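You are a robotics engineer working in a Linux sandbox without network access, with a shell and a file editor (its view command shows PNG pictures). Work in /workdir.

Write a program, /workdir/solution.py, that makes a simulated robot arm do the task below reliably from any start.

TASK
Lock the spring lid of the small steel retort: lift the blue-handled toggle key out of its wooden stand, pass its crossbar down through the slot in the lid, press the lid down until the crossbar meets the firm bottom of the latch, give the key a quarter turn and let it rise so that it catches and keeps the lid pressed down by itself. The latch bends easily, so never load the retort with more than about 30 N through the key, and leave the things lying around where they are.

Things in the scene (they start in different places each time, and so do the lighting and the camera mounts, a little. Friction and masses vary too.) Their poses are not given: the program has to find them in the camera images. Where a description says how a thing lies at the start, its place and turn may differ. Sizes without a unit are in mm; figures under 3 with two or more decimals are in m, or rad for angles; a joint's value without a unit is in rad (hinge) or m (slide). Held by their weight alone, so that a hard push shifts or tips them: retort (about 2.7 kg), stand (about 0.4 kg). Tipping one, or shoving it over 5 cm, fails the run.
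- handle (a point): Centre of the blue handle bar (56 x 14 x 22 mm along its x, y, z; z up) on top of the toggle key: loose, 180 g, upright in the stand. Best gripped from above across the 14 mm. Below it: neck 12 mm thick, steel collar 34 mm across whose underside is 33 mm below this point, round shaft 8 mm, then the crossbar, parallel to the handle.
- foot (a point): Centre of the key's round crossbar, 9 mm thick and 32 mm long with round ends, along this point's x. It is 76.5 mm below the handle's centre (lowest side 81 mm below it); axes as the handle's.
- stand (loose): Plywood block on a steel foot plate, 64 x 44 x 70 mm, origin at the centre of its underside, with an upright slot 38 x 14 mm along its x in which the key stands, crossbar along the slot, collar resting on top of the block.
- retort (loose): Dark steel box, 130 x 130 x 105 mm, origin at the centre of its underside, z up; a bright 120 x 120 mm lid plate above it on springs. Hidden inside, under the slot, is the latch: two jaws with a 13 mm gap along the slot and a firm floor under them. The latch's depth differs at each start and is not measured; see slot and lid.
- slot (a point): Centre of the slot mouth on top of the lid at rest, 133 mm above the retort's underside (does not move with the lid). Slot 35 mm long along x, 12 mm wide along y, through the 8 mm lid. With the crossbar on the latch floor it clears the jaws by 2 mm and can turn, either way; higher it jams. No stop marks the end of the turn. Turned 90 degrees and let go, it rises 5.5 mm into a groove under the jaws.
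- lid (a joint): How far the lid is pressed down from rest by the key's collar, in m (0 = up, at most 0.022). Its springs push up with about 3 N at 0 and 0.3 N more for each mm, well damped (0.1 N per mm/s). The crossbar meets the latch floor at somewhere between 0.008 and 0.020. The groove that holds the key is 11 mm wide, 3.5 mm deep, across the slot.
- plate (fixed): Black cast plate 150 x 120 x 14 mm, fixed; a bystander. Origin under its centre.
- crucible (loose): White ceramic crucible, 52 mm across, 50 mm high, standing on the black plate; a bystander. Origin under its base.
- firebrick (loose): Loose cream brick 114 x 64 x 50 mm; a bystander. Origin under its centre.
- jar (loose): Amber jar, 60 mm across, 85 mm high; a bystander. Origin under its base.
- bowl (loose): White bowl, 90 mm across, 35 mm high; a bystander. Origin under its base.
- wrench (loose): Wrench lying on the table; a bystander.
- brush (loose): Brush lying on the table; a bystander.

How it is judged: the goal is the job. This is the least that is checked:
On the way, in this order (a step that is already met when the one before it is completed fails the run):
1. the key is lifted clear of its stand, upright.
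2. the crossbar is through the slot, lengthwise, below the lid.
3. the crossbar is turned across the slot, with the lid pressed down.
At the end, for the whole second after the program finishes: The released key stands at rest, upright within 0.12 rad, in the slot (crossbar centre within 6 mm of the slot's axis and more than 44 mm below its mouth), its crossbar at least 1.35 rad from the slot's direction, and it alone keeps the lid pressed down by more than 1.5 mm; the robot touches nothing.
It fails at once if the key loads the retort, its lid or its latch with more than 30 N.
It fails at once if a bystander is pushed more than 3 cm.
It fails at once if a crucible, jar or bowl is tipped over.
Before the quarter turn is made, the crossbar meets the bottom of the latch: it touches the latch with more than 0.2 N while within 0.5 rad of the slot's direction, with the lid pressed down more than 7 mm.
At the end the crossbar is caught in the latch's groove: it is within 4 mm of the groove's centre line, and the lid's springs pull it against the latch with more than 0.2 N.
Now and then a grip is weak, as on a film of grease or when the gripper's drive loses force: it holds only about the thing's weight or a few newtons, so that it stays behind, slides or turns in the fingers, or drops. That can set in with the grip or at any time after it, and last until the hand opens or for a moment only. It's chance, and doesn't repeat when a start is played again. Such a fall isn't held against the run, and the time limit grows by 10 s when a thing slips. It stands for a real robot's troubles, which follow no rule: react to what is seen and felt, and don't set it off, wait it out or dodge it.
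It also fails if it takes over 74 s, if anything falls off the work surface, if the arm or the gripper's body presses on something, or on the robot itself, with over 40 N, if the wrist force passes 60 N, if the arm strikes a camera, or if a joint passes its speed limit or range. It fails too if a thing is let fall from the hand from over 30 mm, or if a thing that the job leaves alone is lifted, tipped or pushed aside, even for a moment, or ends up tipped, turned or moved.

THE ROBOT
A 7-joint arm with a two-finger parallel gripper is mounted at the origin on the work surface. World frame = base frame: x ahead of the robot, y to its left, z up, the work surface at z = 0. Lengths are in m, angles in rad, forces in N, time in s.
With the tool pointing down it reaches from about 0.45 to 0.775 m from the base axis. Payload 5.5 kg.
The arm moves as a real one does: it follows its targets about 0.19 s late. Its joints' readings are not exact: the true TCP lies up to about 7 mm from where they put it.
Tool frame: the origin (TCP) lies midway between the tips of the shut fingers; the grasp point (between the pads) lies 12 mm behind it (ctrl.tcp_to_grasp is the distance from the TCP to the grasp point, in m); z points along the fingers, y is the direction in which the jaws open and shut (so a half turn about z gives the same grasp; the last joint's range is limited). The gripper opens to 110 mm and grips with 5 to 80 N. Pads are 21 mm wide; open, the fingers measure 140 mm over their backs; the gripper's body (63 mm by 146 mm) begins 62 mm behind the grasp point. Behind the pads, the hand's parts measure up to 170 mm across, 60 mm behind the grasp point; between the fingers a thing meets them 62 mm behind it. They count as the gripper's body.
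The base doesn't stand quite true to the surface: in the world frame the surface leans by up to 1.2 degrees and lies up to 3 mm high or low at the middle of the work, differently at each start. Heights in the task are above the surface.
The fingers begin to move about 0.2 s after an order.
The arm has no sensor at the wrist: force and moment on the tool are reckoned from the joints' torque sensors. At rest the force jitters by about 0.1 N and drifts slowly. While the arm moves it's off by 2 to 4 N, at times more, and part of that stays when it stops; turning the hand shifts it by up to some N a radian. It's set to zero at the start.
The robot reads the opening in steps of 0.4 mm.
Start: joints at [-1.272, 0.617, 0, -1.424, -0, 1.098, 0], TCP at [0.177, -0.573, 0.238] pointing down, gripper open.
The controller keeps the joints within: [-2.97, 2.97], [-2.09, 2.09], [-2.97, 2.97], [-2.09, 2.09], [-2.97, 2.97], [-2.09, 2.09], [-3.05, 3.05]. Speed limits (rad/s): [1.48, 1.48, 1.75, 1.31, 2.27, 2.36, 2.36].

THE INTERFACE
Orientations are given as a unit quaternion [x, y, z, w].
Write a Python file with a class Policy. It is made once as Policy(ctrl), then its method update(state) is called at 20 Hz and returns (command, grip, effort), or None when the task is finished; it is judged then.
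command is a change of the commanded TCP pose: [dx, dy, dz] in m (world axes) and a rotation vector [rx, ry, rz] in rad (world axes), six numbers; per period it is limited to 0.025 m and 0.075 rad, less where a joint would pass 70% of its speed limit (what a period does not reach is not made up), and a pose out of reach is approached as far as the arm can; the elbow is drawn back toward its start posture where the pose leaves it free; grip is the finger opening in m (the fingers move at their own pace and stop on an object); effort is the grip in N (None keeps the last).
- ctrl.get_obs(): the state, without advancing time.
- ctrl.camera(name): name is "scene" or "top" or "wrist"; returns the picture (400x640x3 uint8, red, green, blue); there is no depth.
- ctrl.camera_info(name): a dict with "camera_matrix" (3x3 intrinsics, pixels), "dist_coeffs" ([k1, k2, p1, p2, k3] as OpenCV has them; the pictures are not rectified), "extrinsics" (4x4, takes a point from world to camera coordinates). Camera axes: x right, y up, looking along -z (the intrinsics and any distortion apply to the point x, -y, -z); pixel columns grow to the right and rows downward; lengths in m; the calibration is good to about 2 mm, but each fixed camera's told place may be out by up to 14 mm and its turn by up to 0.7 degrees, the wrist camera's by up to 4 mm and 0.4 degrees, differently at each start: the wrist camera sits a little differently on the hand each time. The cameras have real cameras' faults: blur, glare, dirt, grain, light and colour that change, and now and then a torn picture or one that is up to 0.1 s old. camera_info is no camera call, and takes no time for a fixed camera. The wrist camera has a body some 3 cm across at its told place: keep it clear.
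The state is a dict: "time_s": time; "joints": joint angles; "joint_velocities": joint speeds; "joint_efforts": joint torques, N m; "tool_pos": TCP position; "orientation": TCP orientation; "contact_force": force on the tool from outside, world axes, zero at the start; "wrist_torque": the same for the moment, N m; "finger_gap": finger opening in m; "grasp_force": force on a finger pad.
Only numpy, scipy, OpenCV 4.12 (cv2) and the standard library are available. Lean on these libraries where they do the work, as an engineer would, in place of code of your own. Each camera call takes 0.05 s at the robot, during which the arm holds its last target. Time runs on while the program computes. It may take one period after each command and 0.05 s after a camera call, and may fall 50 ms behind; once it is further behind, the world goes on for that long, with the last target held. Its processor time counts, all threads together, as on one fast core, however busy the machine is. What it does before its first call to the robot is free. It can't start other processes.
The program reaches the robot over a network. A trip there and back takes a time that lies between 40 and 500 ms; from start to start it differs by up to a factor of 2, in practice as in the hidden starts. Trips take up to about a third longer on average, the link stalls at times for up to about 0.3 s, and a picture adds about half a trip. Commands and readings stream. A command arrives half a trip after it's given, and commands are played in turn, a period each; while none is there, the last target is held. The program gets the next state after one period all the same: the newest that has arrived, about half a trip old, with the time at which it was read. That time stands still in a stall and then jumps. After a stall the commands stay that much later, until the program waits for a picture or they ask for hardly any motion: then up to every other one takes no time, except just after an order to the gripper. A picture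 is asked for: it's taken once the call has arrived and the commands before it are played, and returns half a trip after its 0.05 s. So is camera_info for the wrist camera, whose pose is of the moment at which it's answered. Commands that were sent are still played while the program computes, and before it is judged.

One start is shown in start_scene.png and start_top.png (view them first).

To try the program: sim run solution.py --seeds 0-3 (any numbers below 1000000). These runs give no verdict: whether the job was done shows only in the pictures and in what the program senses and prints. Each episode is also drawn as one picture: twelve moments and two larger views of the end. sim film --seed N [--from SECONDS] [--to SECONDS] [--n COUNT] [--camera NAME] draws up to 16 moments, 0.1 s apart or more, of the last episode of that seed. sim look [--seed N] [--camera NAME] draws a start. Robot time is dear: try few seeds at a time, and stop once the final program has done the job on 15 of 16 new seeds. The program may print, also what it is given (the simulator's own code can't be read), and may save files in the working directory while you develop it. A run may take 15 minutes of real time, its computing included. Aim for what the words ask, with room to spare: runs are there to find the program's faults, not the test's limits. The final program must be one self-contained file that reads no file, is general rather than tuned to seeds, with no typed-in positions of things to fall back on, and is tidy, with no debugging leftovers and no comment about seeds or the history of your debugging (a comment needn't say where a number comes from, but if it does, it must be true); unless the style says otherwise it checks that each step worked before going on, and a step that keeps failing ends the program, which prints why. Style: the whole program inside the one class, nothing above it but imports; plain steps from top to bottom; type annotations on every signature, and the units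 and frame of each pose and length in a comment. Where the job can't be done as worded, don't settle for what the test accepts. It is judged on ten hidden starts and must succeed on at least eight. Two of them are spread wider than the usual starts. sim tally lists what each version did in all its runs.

View /workdir/start_scene.png

View /workdir/start_top.png

```bash
cd /workdir; ls -la; sim --help; sim run --help; sim look --help; sim film --help; python3 -V; nproc
```

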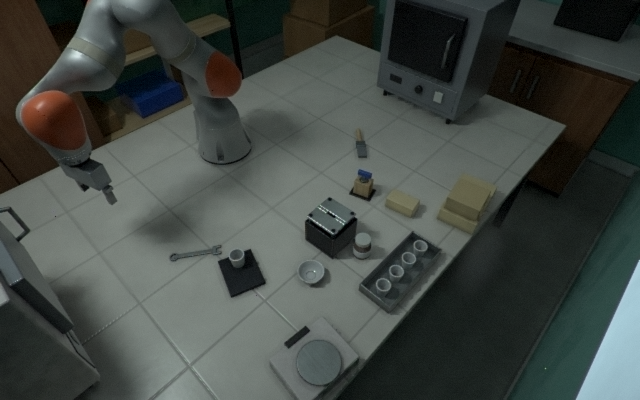

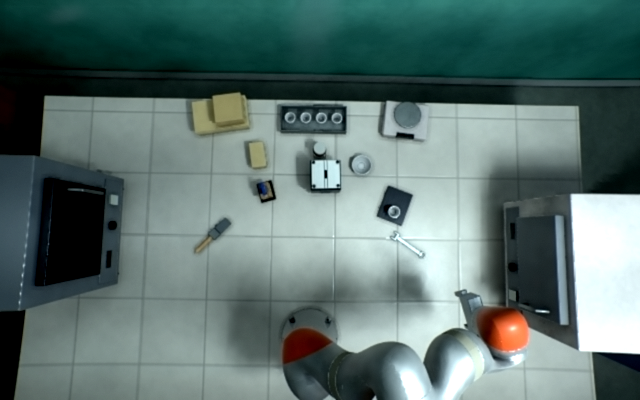

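```text
total 592
drwxr-xr-x  3 agent agent   4096 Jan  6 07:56 .
drwxr-xr-x 23 root  root    4096 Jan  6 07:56 ..
drwxr-xr-x  2 agent agent   4096 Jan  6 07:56 pics
-rw-r--r--  1 agent agent 338173 Jan  1  1970 start_scene.png
-rw-r--r--  1 agent agent 252520 Jan  1  1970 start_top.png
usage: sim [-h] {run,look,film,tally} ...

positional arguments:
  {run,look,film,tally}

options:
  -h, --help            show this help message and exit
usage: sim run [-h] [--seeds SEEDS] [--film] program

positional arguments:
  program

options:
  -h, --help     show this help message and exit
  --seeds SEEDS
  --film
usage: sim look [-h] [--seed SEED] [--camera CAMERA]

options:
  -h, --help       show this help message and exit
  --seed SEED
  --camera CAMERA
usage: sim film [-h] [--seed SEED] [--from START] [--to STOP] [--n N]
                [--camera CAMERA]

options:
  -h, --help       show this help message and exit
  --seed SEED
  --from START
  --to STOP
  --n N
  --camera CAMERA
Python 3.13.15
4
```

```bash
cd /workdir; for s in 0 1 2 3 4 5; do sim look --seed $s --camera top; done; sim look --seed 0 --camera wrist; sim look --seed 0; ls -la pics; python3 -c "import cv2,scipy,numpy;print(cv2.__version__,scipy.__version__,numpy.__version__)"; python3 -c "import matplotlib"; sim tally
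```

```text
picture: /workdir/pics/look_1.png
picture: /workdir/pics/look_2.png
picture: /workdir/pics/look_3.png
picture: /workdir/pics/look_4.png
picture: /workdir/pics/look_5.png
picture: /workdir/pics/look_6.png
picture: /workdir/pics/look_7.png
picture: /workdir/pics/look_8.png
total 2272
drwxr-xr-x 2 agent agent   4096 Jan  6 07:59 .
drwxr-xr-x 3 agent agent   4096 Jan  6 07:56 ..
-rw-r--r-- 1 agent agent 260890 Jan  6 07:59 look_1.png
-rw-r--r-- 1 agent agent 250946 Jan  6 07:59 look_2.png
-rw-r--r-- 1 agent agent 296702 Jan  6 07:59 look_3.png
-rw-r--r-- 1 agent agent 252309 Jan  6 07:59 look_4.png
-rw-r--r-- 1 agent agent 232135 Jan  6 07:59 look_5.png
-rw-r--r-- 1 agent agent 265621 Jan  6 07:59 look_6.png
-rw-r--r-- 1 agent agent 314132 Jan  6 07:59 look_7.png
-rw-r--r-- 1 agent agent 433201 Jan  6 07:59 look_8.png
4.12.0 1.16.1 2.3.5
no runs yet
Traceback (most recent call last):
  File "<string>", line 1, in <module>
    import matplotlib
ModuleNotFoundError: No module named 'matplotlib'
```

```bash
cd /workdir; cat > mont.py <<'E'
import cv2,sys,numpy as np
out=sys.argv[1]; cols=int(sys.argv[2]); ims=[cv2.imread(f) for f in sys.argv[3:]]
h=max(i.shape[0] for i in ims); w=max(i.shape[1] for i in ims)
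ims=[cv2.copyMakeBorder(i,0,h-i.shape[0],0,w-i.shape[1],0) for i in ims]
while len(ims)%cols: ims.append(np.zeros_like(ims[0]))
cv2.imwrite(out,np.vstack([np.hstack(ims[i:i+cols]) for i in range(0,len(ims),cols)]))
E
python3 mont.py m.png 3 pics/look_*.png
```

View /workdir/m.png

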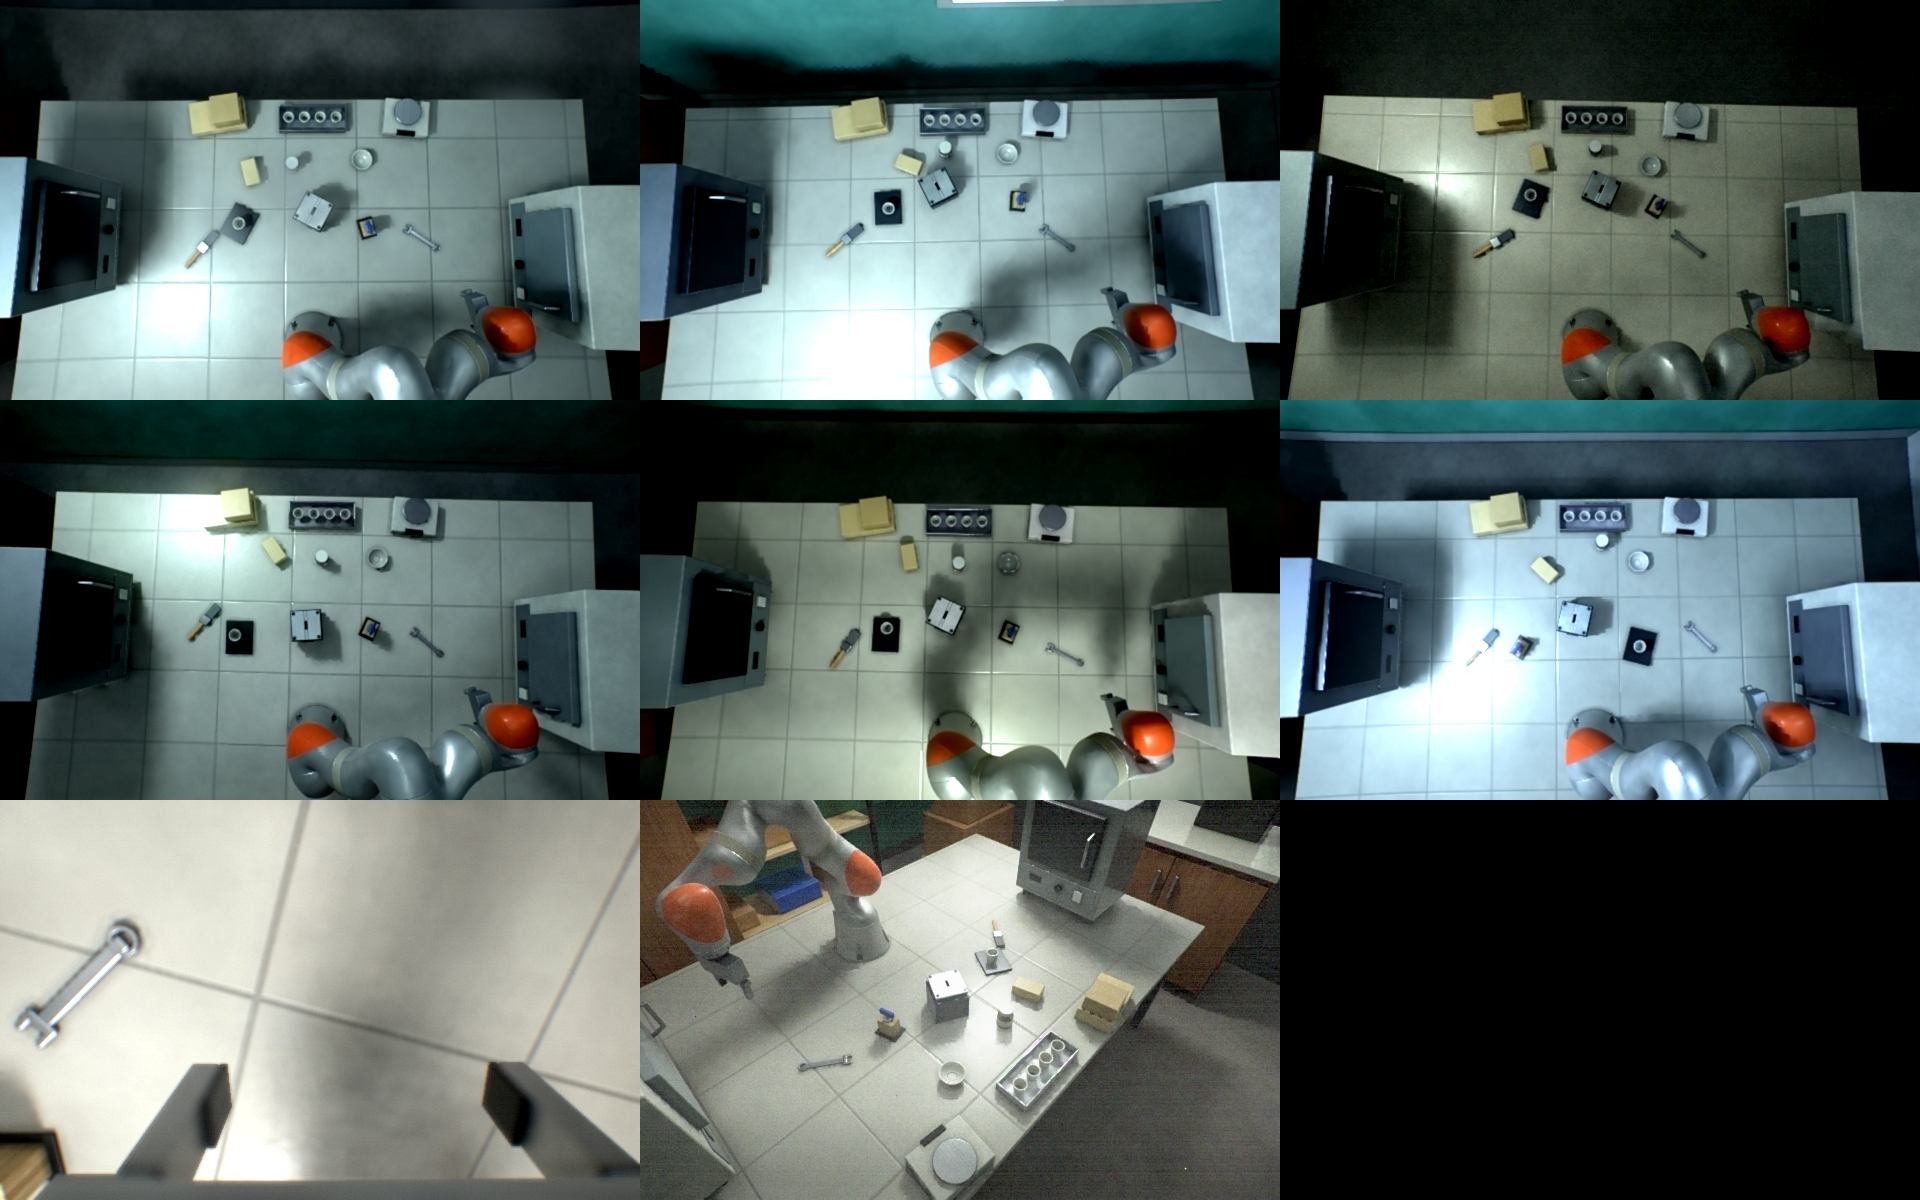

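```bash
cd /workdir; mkdir -p d; cat > probe.py <<'E'
import numpy as np, cv2, pickle, time, os
class Policy:
    def __init__(s,ctrl):
        s.c=ctrl; s.n=0
    def update(s,st):
        np.set_printoptions(precision=4,suppress=True)
        if s.n==0:
            print(st, s.c.tcp_to_grasp, [a for a in dir(s.c) if not a.startswith('_')], os.getcwd())
            D={}
            for n in ('top','scene','wrist'):
                i=s.c.camera_info(n); print(n,i, s.c.get_obs()['time_s']); im=s.c.camera(n); print(s.c.get_obs()['time_s']); D[n]=(i,im)
            D['st']=st
            pickle.dump(D,open('d/probe_%d.pkl'%time.time(),'wb'))
        s.n+=1
        print(st['time_s'],st['finger_gap'],st['grasp_force'])
        if s.n>25: return None
        return np.zeros(6),0.0,20
E
sim run probe.py --seeds 0; ls d
```

```text
seed 0: ran (3.61 s)
  peaks (forces smoothed over 0.04 s; joint_speed as a share of its limit): {'wrist_N': 0.03, 'joint_speed': 0.0}
  printed:
    {'time_s': 0.0, 'joints': array([-1.272 ,  0.6173,  0.0001, -1.4244, -0.    ,  1.0982,  0.0001]), 'joint_velocities': array([-0.0008, -0.0004, -0.0007, -0.0003,  0.0005,  0.001 ,  0.0001]), 'joint_efforts': array([ -0.1673, -59.866 ,  -0.5865,  24.9441,  -0.6524,  -0.063 ,
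             0.0186]), 'tool_pos': array([ 0.1767, -0.5735,  0.2375]), 'orientation': array([ 0.594 ,  0.8045, -0.0005,  0.0007]), 'contact_force': array([0., 0., 0.]), 'wrist_torque': array([-0.0019, -0.0012, -0.0029]), 'grasp_force': 0.0, 'finger_gap': 0.110376} 0.0125 ['Unreachable', 'camera', 'camera_info', 'get_obs', 'tcp_to_grasp'] /workdir
    top {'camera_matrix': array([[355.1333,   0.    , 319.5   ],
           [  0.    , 355.1333, 199.5   ],
           [  0.    ,   0.    ,   1.    ]]), 'dist_coeffs': array([-0.05,  0.06,  0.  ,  0.  ,  0.  ]), 'extrinsics': array([[-0.013 , -0.9999, -0.0106, -0.0225],
           [ 0.9949, -0.014 ,  0.0998, -0.6096],
           [-0.0999, -0.0092,  0.995 , -1.5236],
           [ 0.    ,  0.    ,  0.    ,  1.    ]])} 0.0
    0.1917
    scene {'camera_matrix': array([[381.75,   0.  , 312.84],
           [  0.  , 381.37, 198.35],
           [  0.  ,   0.  ,   1.  ]]), 'dist_coeffs': array([0., 0., 0., 0., 0.]), 'extrinsics': array([[ 0.72  ,  0.6939,  0.0099, -0.4114],
           [-0.501 ,  0.51  ,  0.6992,  0.2217],
           [ 0.4801, -0.5084,  0.7149, -1.7664],
           [ 0.    ,  0.    ,  0.    ,  1.    ]])} 0.1917
    0.45
    wrist {'camera_matrix': array([[363.6333,   0.    , 322.5833],
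           [  0.    , 363.1333, 201.2083],
           [  0.    ,   0.    ,   1.    ]]), 'dist_coeffs': array([-0.0551,  0.0614, -0.0003,  0.0012, -0.0211]), 'extrinsics': array([[-0.9555, -0.295 ,  0.0006,  0.0133],
           [ 0.2803, -0.9086, -0.3097, -0.5312],
           [ 0.0919, -0.2957,  0.9508, -0.5663],
           [ 0.    ,  0.    ,  0.    ,  1.    ]])} 0.6083
    0.875
    0.0 0.110376 0.0
    0.9167 0.110376 0.0
    0.975 0.110376 0.0
    1.0083 0.110376 0.0
    1.0833 0.110376 0.0
    1.1083 0.110376 0.0
    1.1583 0.110376 0.0
    1.225 0.110376 0.0
    1.2833 0.09903600000000001 0.0
    1.3333 0.08127000000000001 0.0
    1.3583 0.07182000000000001 0.0
    1.4083 0.051408 0.0
    1.4833 0.020034 0.0
    1.525 0.008316 0.0
    1.5833 0.0026460000000000003 0.0
    1.625 0.001134 0.0
    1.6583 0.000378 0.0
    1.725 0.000378 0.0
    1.7667 0.000378 0.0
    1.825 0.000378 0.0
    1.875 0.000378 0.0
    1.925 0.000378 0.0
    1.95 0.000378 0.0
    2.0333 0.000378 0.0
    2.0583 0.000378 0.0
    2.125 0.000378 0.0
seed 0 drawn, picture: /workdir/pics/film_1_0.png
1 run
probe_1799222371.pkl
```

```bash
cd /workdir; python3 -c "
import pickle,glob,numpy as np
from scipy.spatial.transform import Rotation as R
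np.set_printoptions(precision=4,suppress=True)
D=pickle.load(open(glob.glob('d/probe*')[0],'rb'));st=D['st']
T=np.eye(4);T[:3,:3]=R.from_quat(st['orientation']).as_matrix();T[:3,3]=st['tool_pos'];print(T)
print(np.linalg.inv(T)@np.linalg.inv(D['wrist'][0]['extrinsics']))
for n in D:
  if n!='st':print(np.linalg.inv(D[n][0]['extrinsics']))
"
```

```text
[[-0.2943  0.9557  0.0005  0.1767]
 [ 0.9557  0.2943 -0.0016 -0.5735]
 [-0.0017  0.     -1.      0.2375]
 [ 0.      0.      0.      1.    ]]
[[-0.0006 -0.9503 -0.3113 -0.0806]
 [-1.      0.0004  0.0008  0.014 ]
 [-0.0006  0.3113 -0.9503 -0.1363]
 [ 0.      0.      0.      1.    ]]
[[-0.013   0.9949 -0.0999  0.4539]
 [-0.9999 -0.014  -0.0092 -0.0451]
 [-0.0106  0.0998  0.995   1.5766]
 [ 0.      0.      0.      1.    ]]
[[ 0.72   -0.501   0.4801  1.2554]
 [ 0.6939  0.51   -0.5084 -0.7256]
 [ 0.0099  0.6992  0.7149  1.1118]
 [ 0.      0.      0.      1.    ]]
[[-0.9555  0.2803  0.0919  0.2136]
 [-0.295  -0.9086 -0.2957 -0.6462]
 [ 0.0006 -0.3097  0.9508  0.3739]
 [ 0.      0.      0.      1.    ]]
```

```bash
cd /workdir; for s in 6 7 8 9 10 11 12 13 14 15; do sim look --seed $s --camera top >/dev/null; done; python3 -c "
import cv2,numpy as np
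ims=[cv2.resize(cv2.imread('pics/look_%d.png'%i)[120:270,200:420],None,fx=2.2,fy=2.2,interpolation=cv2.INTER_CUBIC) for i in [1,2,3,4,5,6]+list(range(9,19))]
cv2.imwrite('m.png',np.vstack([np.hstack(ims[i:i+4]) for i in range(0,16,4)]))"
```

View /workdir/m.png

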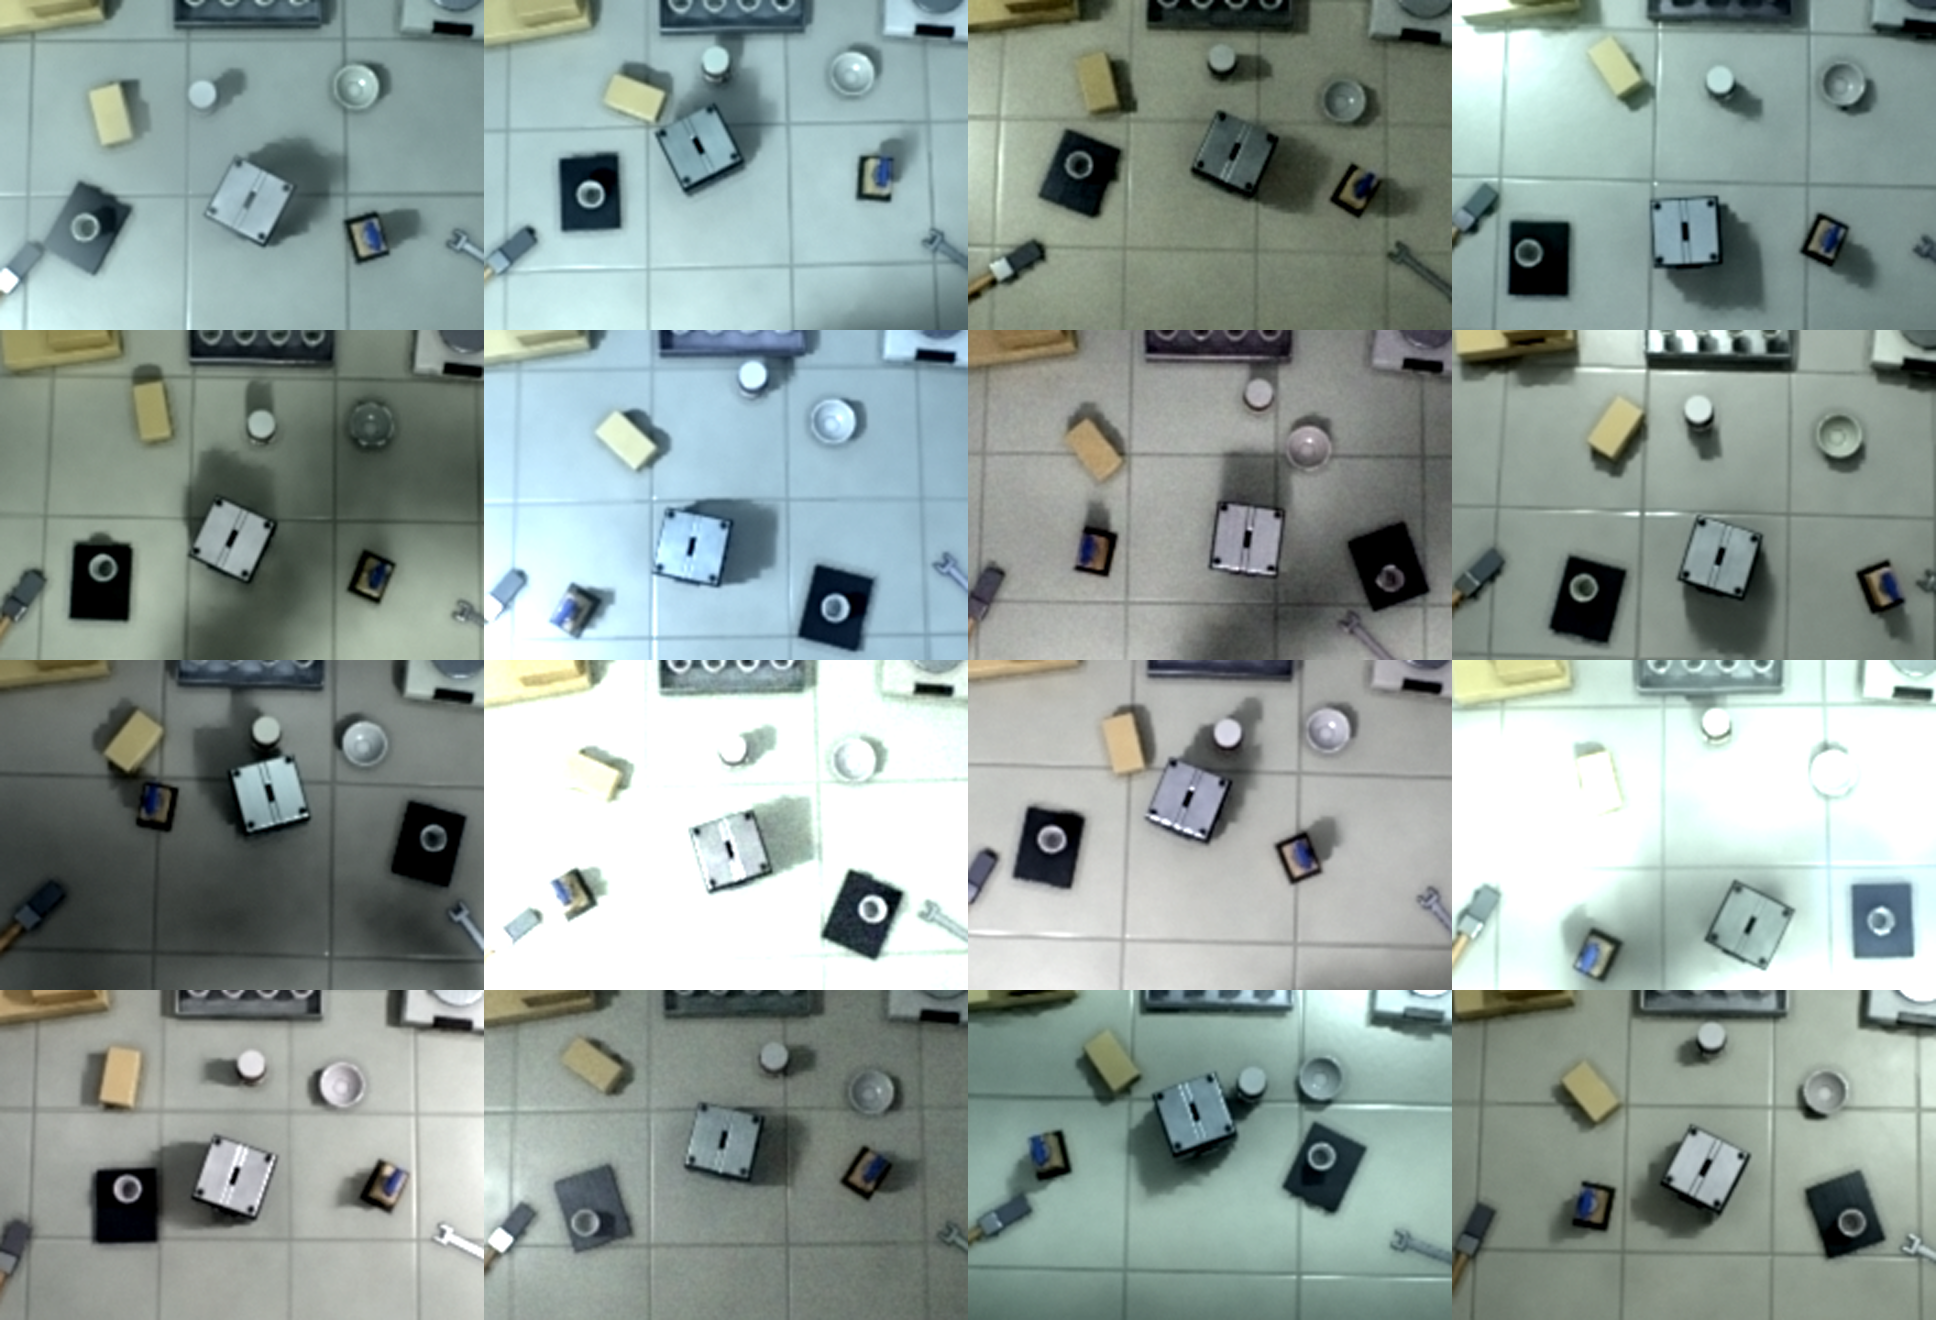

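```bash
cd /workdir; cat > coarse.py <<'E'
import cv2,numpy as np,pickle,glob,time
def project(info,P):
    E=info['extrinsics'];c=(P@E[:3,:3].T+E[:3,3])*[1,-1,-1]
    x=c[...,0]/c[...,2];y=c[...,1]/c[...,2];r=x*x+y*y;k1,k2,p1,p2,k3=info['dist_coeffs'];f=1+r*(k1+r*(k2+r*k3))
    K=info['camera_matrix']
    return np.stack([K[0,0]*(x*f+2*p1*x*y+p2*(r+2*x*x))+K[0,2],K[1,1]*(y*f+p1*(r+2*y*y)+2*p2*x*y)+K[1,2]],-1)
def rect(im,info,z,c=(0.6,0),half=(0.28,0.5),step=0.003):
    xs=c[0]+np.arange(-half[0],half[0],step);ys=c[1]+np.arange(-half[1],half[1],step)
    G=np.stack(np.broadcast_arrays(xs[None,:],ys[:,None],z),-1)
    uv=project(info,G).astype(np.float32)
    return cv2.remap(im,uv,None,cv2.INTER_LINEAR),G
def find_lid(im,info):
    r,G=rect(im,info,0.133)
    g=np.log(cv2.cvtColor(r,cv2.COLOR_RGB2GRAY).astype(np.float32)+20)
    g=g-cv2.GaussianBlur(g,(0,0),3)
    a=np.arange(-66,66.1,1.0);X,Y=np.meshgrid(a,a);best=[]
    for yaw in np.arange(-90,90,6)*np.pi/180:
        u=abs(X*np.cos(yaw)+Y*np.sin(yaw));v=abs(-X*np.sin(yaw)+Y*np.cos(yaw))
        a=np.arange(-91,91.1,1.0);X,Y=np.meshgrid(a,a)
        u=abs(X*np.cos(yaw)+Y*np.sin(yaw));v=abs(-X*np.sin(yaw)+Y*np.cos(yaw))
        t=np.ones_like(u);m=np.maximum(u,v)
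        t[(m>60)&(m<66)]=.3;t[(u<17.5)&(v<6)]=0;t[np.hypot(u-48,v-48)<7]=0
        t=cv2.GaussianBlur(cv2.resize(t.astype(np.float32),(61,61),interpolation=cv2.INTER_AREA),(0,0),.8)
        t=t-cv2.GaussianBlur(t,(0,0),3)
        s=cv2.matchTemplate(g,t[6:-6,6:-6],cv2.TM_CCOEFF_NORMED);_,mx,_,(j,i)=cv2.minMaxLoc(s)
        best.append((mx,yaw,G[i+24,j+24]))
    best.sort(key=lambda b:-b[0])
    other=[b[0] for b in best if np.linalg.norm(b[2]-best[0][2])>.03]
    perp=[b[0] for b in best if abs(np.cos(b[1]-best[0][1]))<.3]
    return best[0],max(other+[0]),max(perp)
def find_key(im,info):
    r,G=rect(im,info,0.114,step=0.002)
    r=r.astype(np.float32)+15;r/=np.median(r.reshape(-1,3),0)
    b=cv2.GaussianBlur(np.log(r[...,2]/np.maximum(r[...,0],r[...,1])),(0,0),2)
    _,mx,_,(j,i)=cv2.minMaxLoc(b)
    n,l=cv2.connectedComponents((b>mx/2).astype(np.uint8));P=G[l==l[i,j]][:,:2]
    w,v=np.linalg.eigh(np.cov(P.T));b2=b.copy();cv2.circle(b2,(j,i),25,0,-1)
    return mx,b2.max(),P.mean(0),np.arctan(v[1,1]/v[0,1]),np.sqrt(w)
if __name__=='__main__':
  np.set_printoptions(precision=3,suppress=True,legacy='1.25')
  info=pickle.load(open(glob.glob('d/probe*')[0],'rb'))['top'][0]
  for i in [1,2,3,4,5,6]+list(range(9,19)):
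    im=cv2.imread('pics/look_%d.png'%i)[...,::-1].copy();t=time.time()
    print(i,find_lid(im,info),'\n    ',find_key(im,info),round(time.time()-t,2))
E
python3 coarse.py
```

```text
1 ((0.6361126899719238, -0.5235987755982988, array([ 0.554, -0.005,  0.133])), 0.3678602874279022, 0.4763987064361572) 
     (0.5642838478088379, 0.17113703, array([ 0.485, -0.235]), 0.3127543677654089, array([0.006, 0.012])) 0.05
2 ((0.6633182764053345, 0.41887902047863906, array([0.656, 0.058, 0.133])), 0.35685020685195923, 0.42250126600265503) 
     (0.5268942713737488, 0.331853, array([ 0.606, -0.288]), -0.19436431105791888, array([0.006, 0.013])) 0.04
3 ((0.6924968361854553, -0.41887902047863906, array([ 0.644, -0.038,  0.133])), 0.31175437569618225, 0.5000820755958557) 
     (0.9996436834335327, 0.34975168, array([ 0.579, -0.281]), -0.5644166735007722, array([0.005, 0.01 ])) 0.04
4 ((0.6802868247032166, 0.0, array([0.497, 0.025, 0.133])), 0.3272136449813843, 0.45473650097846985) 
     (0.7697216272354126, 0.16052818, array([ 0.479, -0.247]), -0.3667342911110754, array([0.005, 0.01 ])) 0.04
5 ((0.7896283268928528, -0.41887902047863906, array([0.539, 0.028, 0.133])), 0.33990225195884705, 0.5583940148353577) 
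     (0.7640725374221802, 0.16740933, array([ 0.468, -0.243]), -0.44187730408893816, array([0.005, 0.01 ])) 0.04
6 ((0.729247510433197, -0.20943951023931953, array([0.524, 0.073, 0.133])), 0.35590073466300964, 0.4951898157596588) 
     (0.45248010754585266, 0.43290794, array([ 0.408, -0.192]), -0.24904714669881464, array([0.033, 0.041])) 0.04
9 ((0.6634076237678528, -0.10471975511965977, array([ 0.536, -0.059,  0.133])), 0.3703640401363373, 0.43969330191612244) 
     (0.9815858602523804, 0.22432797, array([0.523, 0.242]), -0.15502966337928478, array([0.005, 0.012])) 0.04
10 ((0.7110340595245361, -0.3141592653589793, array([ 0.503, -0.038,  0.133])), 0.32802534103393555, 0.5110737681388855) 
     (0.8034517765045166, 0.2865255, array([ 0.444, -0.356]), 0.3761138670143562, array([0.005, 0.012])) 0.04
11 ((0.5415322780609131, 0.20943951023931953, array([ 0.677, -0.044,  0.133])), 0.3390820622444153, 0.36983901262283325) 
     (1.0710630416870117, 0.34883738, array([0.674, 0.182]), -0.19277798634639542, array([0.005, 0.013])) 0.04
12 ((0.615140974521637, 0.3141592653589793, array([0.572, 0.001, 0.133])), 0.3674667477607727, 0.4242631196975708) 
     (0.30123502016067505, 0.28526306, array([0.5 , 0.32]), 0.5176229229053754, array([0.005, 0.01 ])) 0.04
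13 ((0.6415196061134338, -0.41887902047863906, array([0.671, 0.049, 0.133])), 0.3437217175960541, 0.4210815727710724) 
     (0.7594254612922668, 0.38451794, array([ 0.564, -0.167]), 0.3194685987385508, array([0.007, 0.01 ])) 0.04
14 ((0.7334190607070923, -0.5235987755982988, array([ 0.434, -0.092,  0.133])), 0.36539584398269653, 0.4626508355140686) 
     (0.38981157541275024, 0.19412579, array([0.377, 0.209]), -0.39964685397391203, array([0.007, 0.012])) 0.04
15 ((0.6215996146202087, -0.3141592653589793, array([0.581, 0.022, 0.133])), 0.34193727374076843, 0.42950794100761414) 
     (0.5813470482826233, 0.4910794, array([ 0.567, -0.272]), -0.5792361018455715, array([0.005, 0.01 ])) 0.04
16 ((0.7099012136459351, -0.20943951023931953, array([0.647, 0.013, 0.133])), 0.31832370162010193, 0.4982442557811737) 
     (0.6781875491142273, 0.24154837, array([ 0.593, -0.271]), -0.6335924763374126, array([0.006, 0.012])) 0.04
17 ((0.6230738759040833, 0.3141592653589793, array([0.701, 0.037, 0.133])), 0.34570902585983276, 0.42992883920669556) 
     (0.6275306940078735, 0.31505182, array([0.634, 0.335]), 0.20780457910489106, array([0.006, 0.012])) 0.04
18 ((0.7034400701522827, -0.5235987755982988, array([ 0.596, -0.011,  0.133])), 0.3437468707561493, 0.4697768986225128) 
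     (0.8148621320724487, 0.19250774, array([0.533, 0.215]), -0.22924126484744714, array([0.006, 0.013])) 0.04
```

```bash
cd /workdir; cat > explore.py <<'E'
import numpy as np, cv2, pickle, time, sys
sys.path.insert(0,'/workdir')
from scipy.spatial.transform import Rotation as R
E
sed -n '2,/^if __name__/p' coarse.py | head -n -1 >> explore.py; cat >> explore.py <<'E'
def rot(y): return R.from_euler('z',y)*R.from_euler('y',np.pi)
class Policy:
    def __init__(s,ctrl):
        s.c=ctrl; s.g=s.run(); s.grip=.11; s.eff=40; s.shots=[]; s.log=[]
    def update(s,st):
        s.st=st
        if not s.log: s.p=st['tool_pos'].copy(); s.r=R.from_quat(st['orientation'])
        s.log.append((st,s.p.copy(),s.r.as_quat()))
        try: d=next(s.g)
        except StopIteration:
            pickle.dump((s.shots,s.log),open('d/ex_%d.pkl'%(time.time()*10),'wb')); return None
        return d,s.grip,s.eff
    def wait(s,t):
        for _ in range(int(t*20)): yield np.zeros(6)
    def move(s,p,yaw,v=.25,w=.9):
        p0=s.p.copy();r0=s.r;rv=(rot(yaw)*r0.inv()).as_rotvec();p=np.array(p)
        n=int(20*max(1.57*np.linalg.norm(p-p0)/v,1.57*np.linalg.norm(rv)/w,.4))
        for i in range(1,n+1):
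            f=.5-.5*np.cos(np.pi*i/n);q=p0+(p-p0)*f;r=R.from_rotvec(rv*f)*r0
            d=np.r_[q-s.p,(r*s.r.inv()).as_rotvec()];s.p=q;s.r=r
            yield d
    def shot(s,tag,n='wrist'):
        im=s.c.camera(n);i=s.c.camera_info(n);st=s.c.get_obs();s.shots.append((tag,n,im,i,st))
        print(tag,round(st['time_s'],2),(st['tool_pos']-s.p)*1e3,(R.from_quat(st['orientation'])*s.r.inv()).as_rotvec(),st['contact_force'],st['finger_gap'])
        return im,i
    def look(s,tag,p,yaw):
        yield from s.move(p,yaw); yield from s.wait(.5); s.shot(tag)
    def run(s):
        np.set_printoptions(precision=4,suppress=True)
        im,i=s.shot('top','top'); s.shot('scene','scene')
        (_,ly,L),_,_=find_lid(im,i);_,_,K,ky,_=find_key(im,i);print(L,ly,K,ky)
        s.grip=.045
        yield from s.look('key0',[*K,.22],ky)
        yield from s.look('key1',[*K,.16],ky)
        yield from s.look('key2',[*K,.16],ky+1.2)
        yield from s.move([*K,.22],ky)
        yield from s.look('lid0',[*L[:2],.22],ly)
        yield from s.look('lid1',[*L[:2],.22],ly+1.57)
        yield from s.look('lid2',[*L[:2],.22],ly)
        yield from s.look('lid3',[*L[:2],.22],ly-1.57)
        s.grip=0.014
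        yield from s.look('lid4',[*L[:2],.17],ly)
E
sim run explore.py --seeds 0-2; cat > shots.py <<'E'
import pickle,sys,cv2,numpy as np
cols=int(sys.argv[1]);ims=[]
for f in sys.argv[3:]:
    for t,n,im,i,st in pickle.load(open(f,'rb'))[0]:
        if any(t.startswith(k) for k in sys.argv[2].split(',')):
            im=im[...,::-1].copy();cv2.putText(im,t,(5,15),0,.5,(0,0,255));ims.append(im)
while len(ims)%cols: ims.append(np.zeros_like(ims[0]))
cv2.imwrite('m.png',np.vstack([np.hstack(ims[i:i+cols]) for i in range(0,len(ims),cols)]))
E
python3 shots.py 3 key0,key1,key2,lid0,lid4 d/ex*
```

View /workdir/m.png

```text
seed 0: ran (29.73 s, 0.07 s of it while the program computed)
  peaks (forces smoothed over 0.04 s; joint_speed as a share of its limit): {'wrist_N': 2.17, 'joint_speed': 0.54}
  printed:
    top 0.19 [-0.0143  0.0086  0.0093] [0.     0.0001 0.0001] [-0.0017 -0.0037  0.0183] 0.110376
    scene 0.45 [-0.0551  0.0044  0.0085] [0.     0.0001 0.    ] [-0.017  -0.0778  0.0206] 0.110376
    [ 0.554 -0.005  0.133] -0.5235987755982988 [ 0.4849 -0.2353] 0.3127543677654089
    key0 4.35 [-0.0057  0.0557 -0.0251] [-0.      0.0001  0.0001] [-6.858  -4.2535 -0.8813] 0.044982
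    key1 5.69 [0.0072 0.0449 0.0321] [-0.  0.  0.] [-6.2518 -3.9196  0.9927] 0.044982
    key2 8.68 [-0.0429  0.0418 -0.0337] [-0.0001  0.      0.0001] [-3.3582 -7.8145  1.0832] 0.044982
    lid0 13.19 [-0.0236  0.0106 -0.0112] [0.     0.0001 0.    ] [-3.1659 -1.0868 -0.3963] 0.044982
    lid1 16.87 [-0.0062 -0.0083  0.0004] [-0.0002 -0.     -0.    ] [-5.8563 -6.956  -0.3627] 0.044982
    lid2 20.57 [-0.0193 -0.0073 -0.0064] [-0.      0.0001  0.    ] [-3.8009 -0.6479  0.0084] 0.044982
    lid3 24.55 [-0.027   0.0173 -0.0261] [0.0001 0.     0.    ] [ 1.9801 -3.2744 -1.0073] 0.044982
    lid4 28.37 [-0.003  -0.0015  0.0217] [ 0.      0.0001 -0.0001] [-4.8675 -0.1689  0.6261] 0.013986
seed 1: ran (29.51 s, 0.06 s of it while the program computed)
  peaks (forces smoothed over 0.04 s; joint_speed as a share of its limit): {'wrist_N': 2.07, 'joint_speed': 0.36}
  printed:
    top 0.15 [-0.0083 -0.0009 -0.0133] [ 0.      0.0001 -0.    ] [ 0.0036 -0.0125 -0.0081] 0.110376
    scene 0.38 [ 0.0124 -0.0028  0.0452] [-0. -0.  0.] [ 0.0114  0.035  -0.0907] 0.110376
    [0.644 0.088 0.133] 0.41887902047863906 [ 0.5917 -0.2626] -0.21368733433088713
    key0 4.56 [ 0.015  -0.0221  0.0324] [-0.     -0.0001 -0.0001] [-0.0736  3.382  -0.6526] 0.044982
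    key1 5.8 [-0.018  -0.0298  0.0208] [-0. -0. -0.] [1.0594 3.343  1.9771] 0.044982
    key2 8.72 [ 0.0037 -0.0587  0.0265] [-0.     -0.0001 -0.0001] [-0.5315  5.9347  1.9937] 0.044982
    lid0 13.81 [-0.0132 -0.0413  0.0074] [ 0.     -0.     -0.0001] [1.1786 4.4535 0.5983] 0.044982
    lid1 17.39 [-0.03   -0.0143 -0.0348] [ 0.      0.0001 -0.0001] [-4.4805  4.1963  0.4406] 0.044982
    lid2 20.96 [ 0.0103 -0.0196  0.0233] [ 0.     -0.0001  0.    ] [ 0.7647  3.6682 -0.7633] 0.044982
    lid3 24.51 [ 0.012  -0.0078  0.0178] [-0.0001 -0.      0.    ] [ 0.7417  0.1874 -0.6086] 0.044982
    lid4 28.16 [-0.017   0.0245  0.0151] [-0.     -0.0001  0.    ] [0.6776 5.3036 1.1827] 0.013986
seed 2: ran (28.56 s, 0.07 s of it while the program computed)
  peaks (forces smoothed over 0.04 s; joint_speed as a share of its limit): {'wrist_N': 2.18, 'joint_speed': 0.36}
  printed:
    top 0.23 [-0.0457 -0.0453  0.0151] [-0.0001 -0.     -0.0001] [-0.023  -0.0647 -0.0615] 0.110376
    scene 0.39 [-0.0193 -0.0059  0.0025] [-0. -0. -0.] [ 0.0187 -0.0286 -0.0039] 0.110376
    [ 0.65  -0.032  0.133] -0.41887902047863906 [ 0.5906 -0.2831] -0.5116384476420935
    key0 4.38 [-0.0511 -0.0254 -0.0209] [ 0.     -0.     -0.0001] [-0.4288 -0.4485  1.2994] 0.044982
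    key1 5.66 [-0.0294 -0.047   0.0311] [-0.     -0.0001 -0.0001] [-0.5313  0.2561  1.88  ] 0.044982
    key2 8.48 [-0.0577 -0.0435  0.0079] [ 0.     -0.     -0.0001] [-0.6114  0.7768  1.0382] 0.044982
    lid0 13.0 [-0.0466 -0.0474  0.0052] [ 0.     -0.     -0.0001] [-0.5439 -1.74   -0.1229] 0.044982
    lid1 16.5 [-0.0441  0.0031 -0.0172] [ 0. -0. -0.] [-1.7824  0.7715  0.747 ] 0.044982
    lid2 20.11 [-0.0515 -0.0257 -0.0247] [ 0.      0.     -0.0001] [-0.2794 -0.2681 -0.7406] 0.044982
    lid3 23.59 [-0.036  -0.039   0.0354] [-0.0001 -0.     -0.    ] [-1.228  -1.6439  1.0823] 0.044982
    lid4 27.22 [-0.0393 -0.02   -0.0096] [-0.     -0.     -0.0001] [-0.9906 -1.8309  0.922 ] 0.013986
seed 0 drawn, picture: /workdir/pics/film_4_0.png
seed 1 drawn, picture: /workdir/pics/film_4_1.png
seed 2 drawn, picture: /workdir/pics/film_4_2.png
3 run
```

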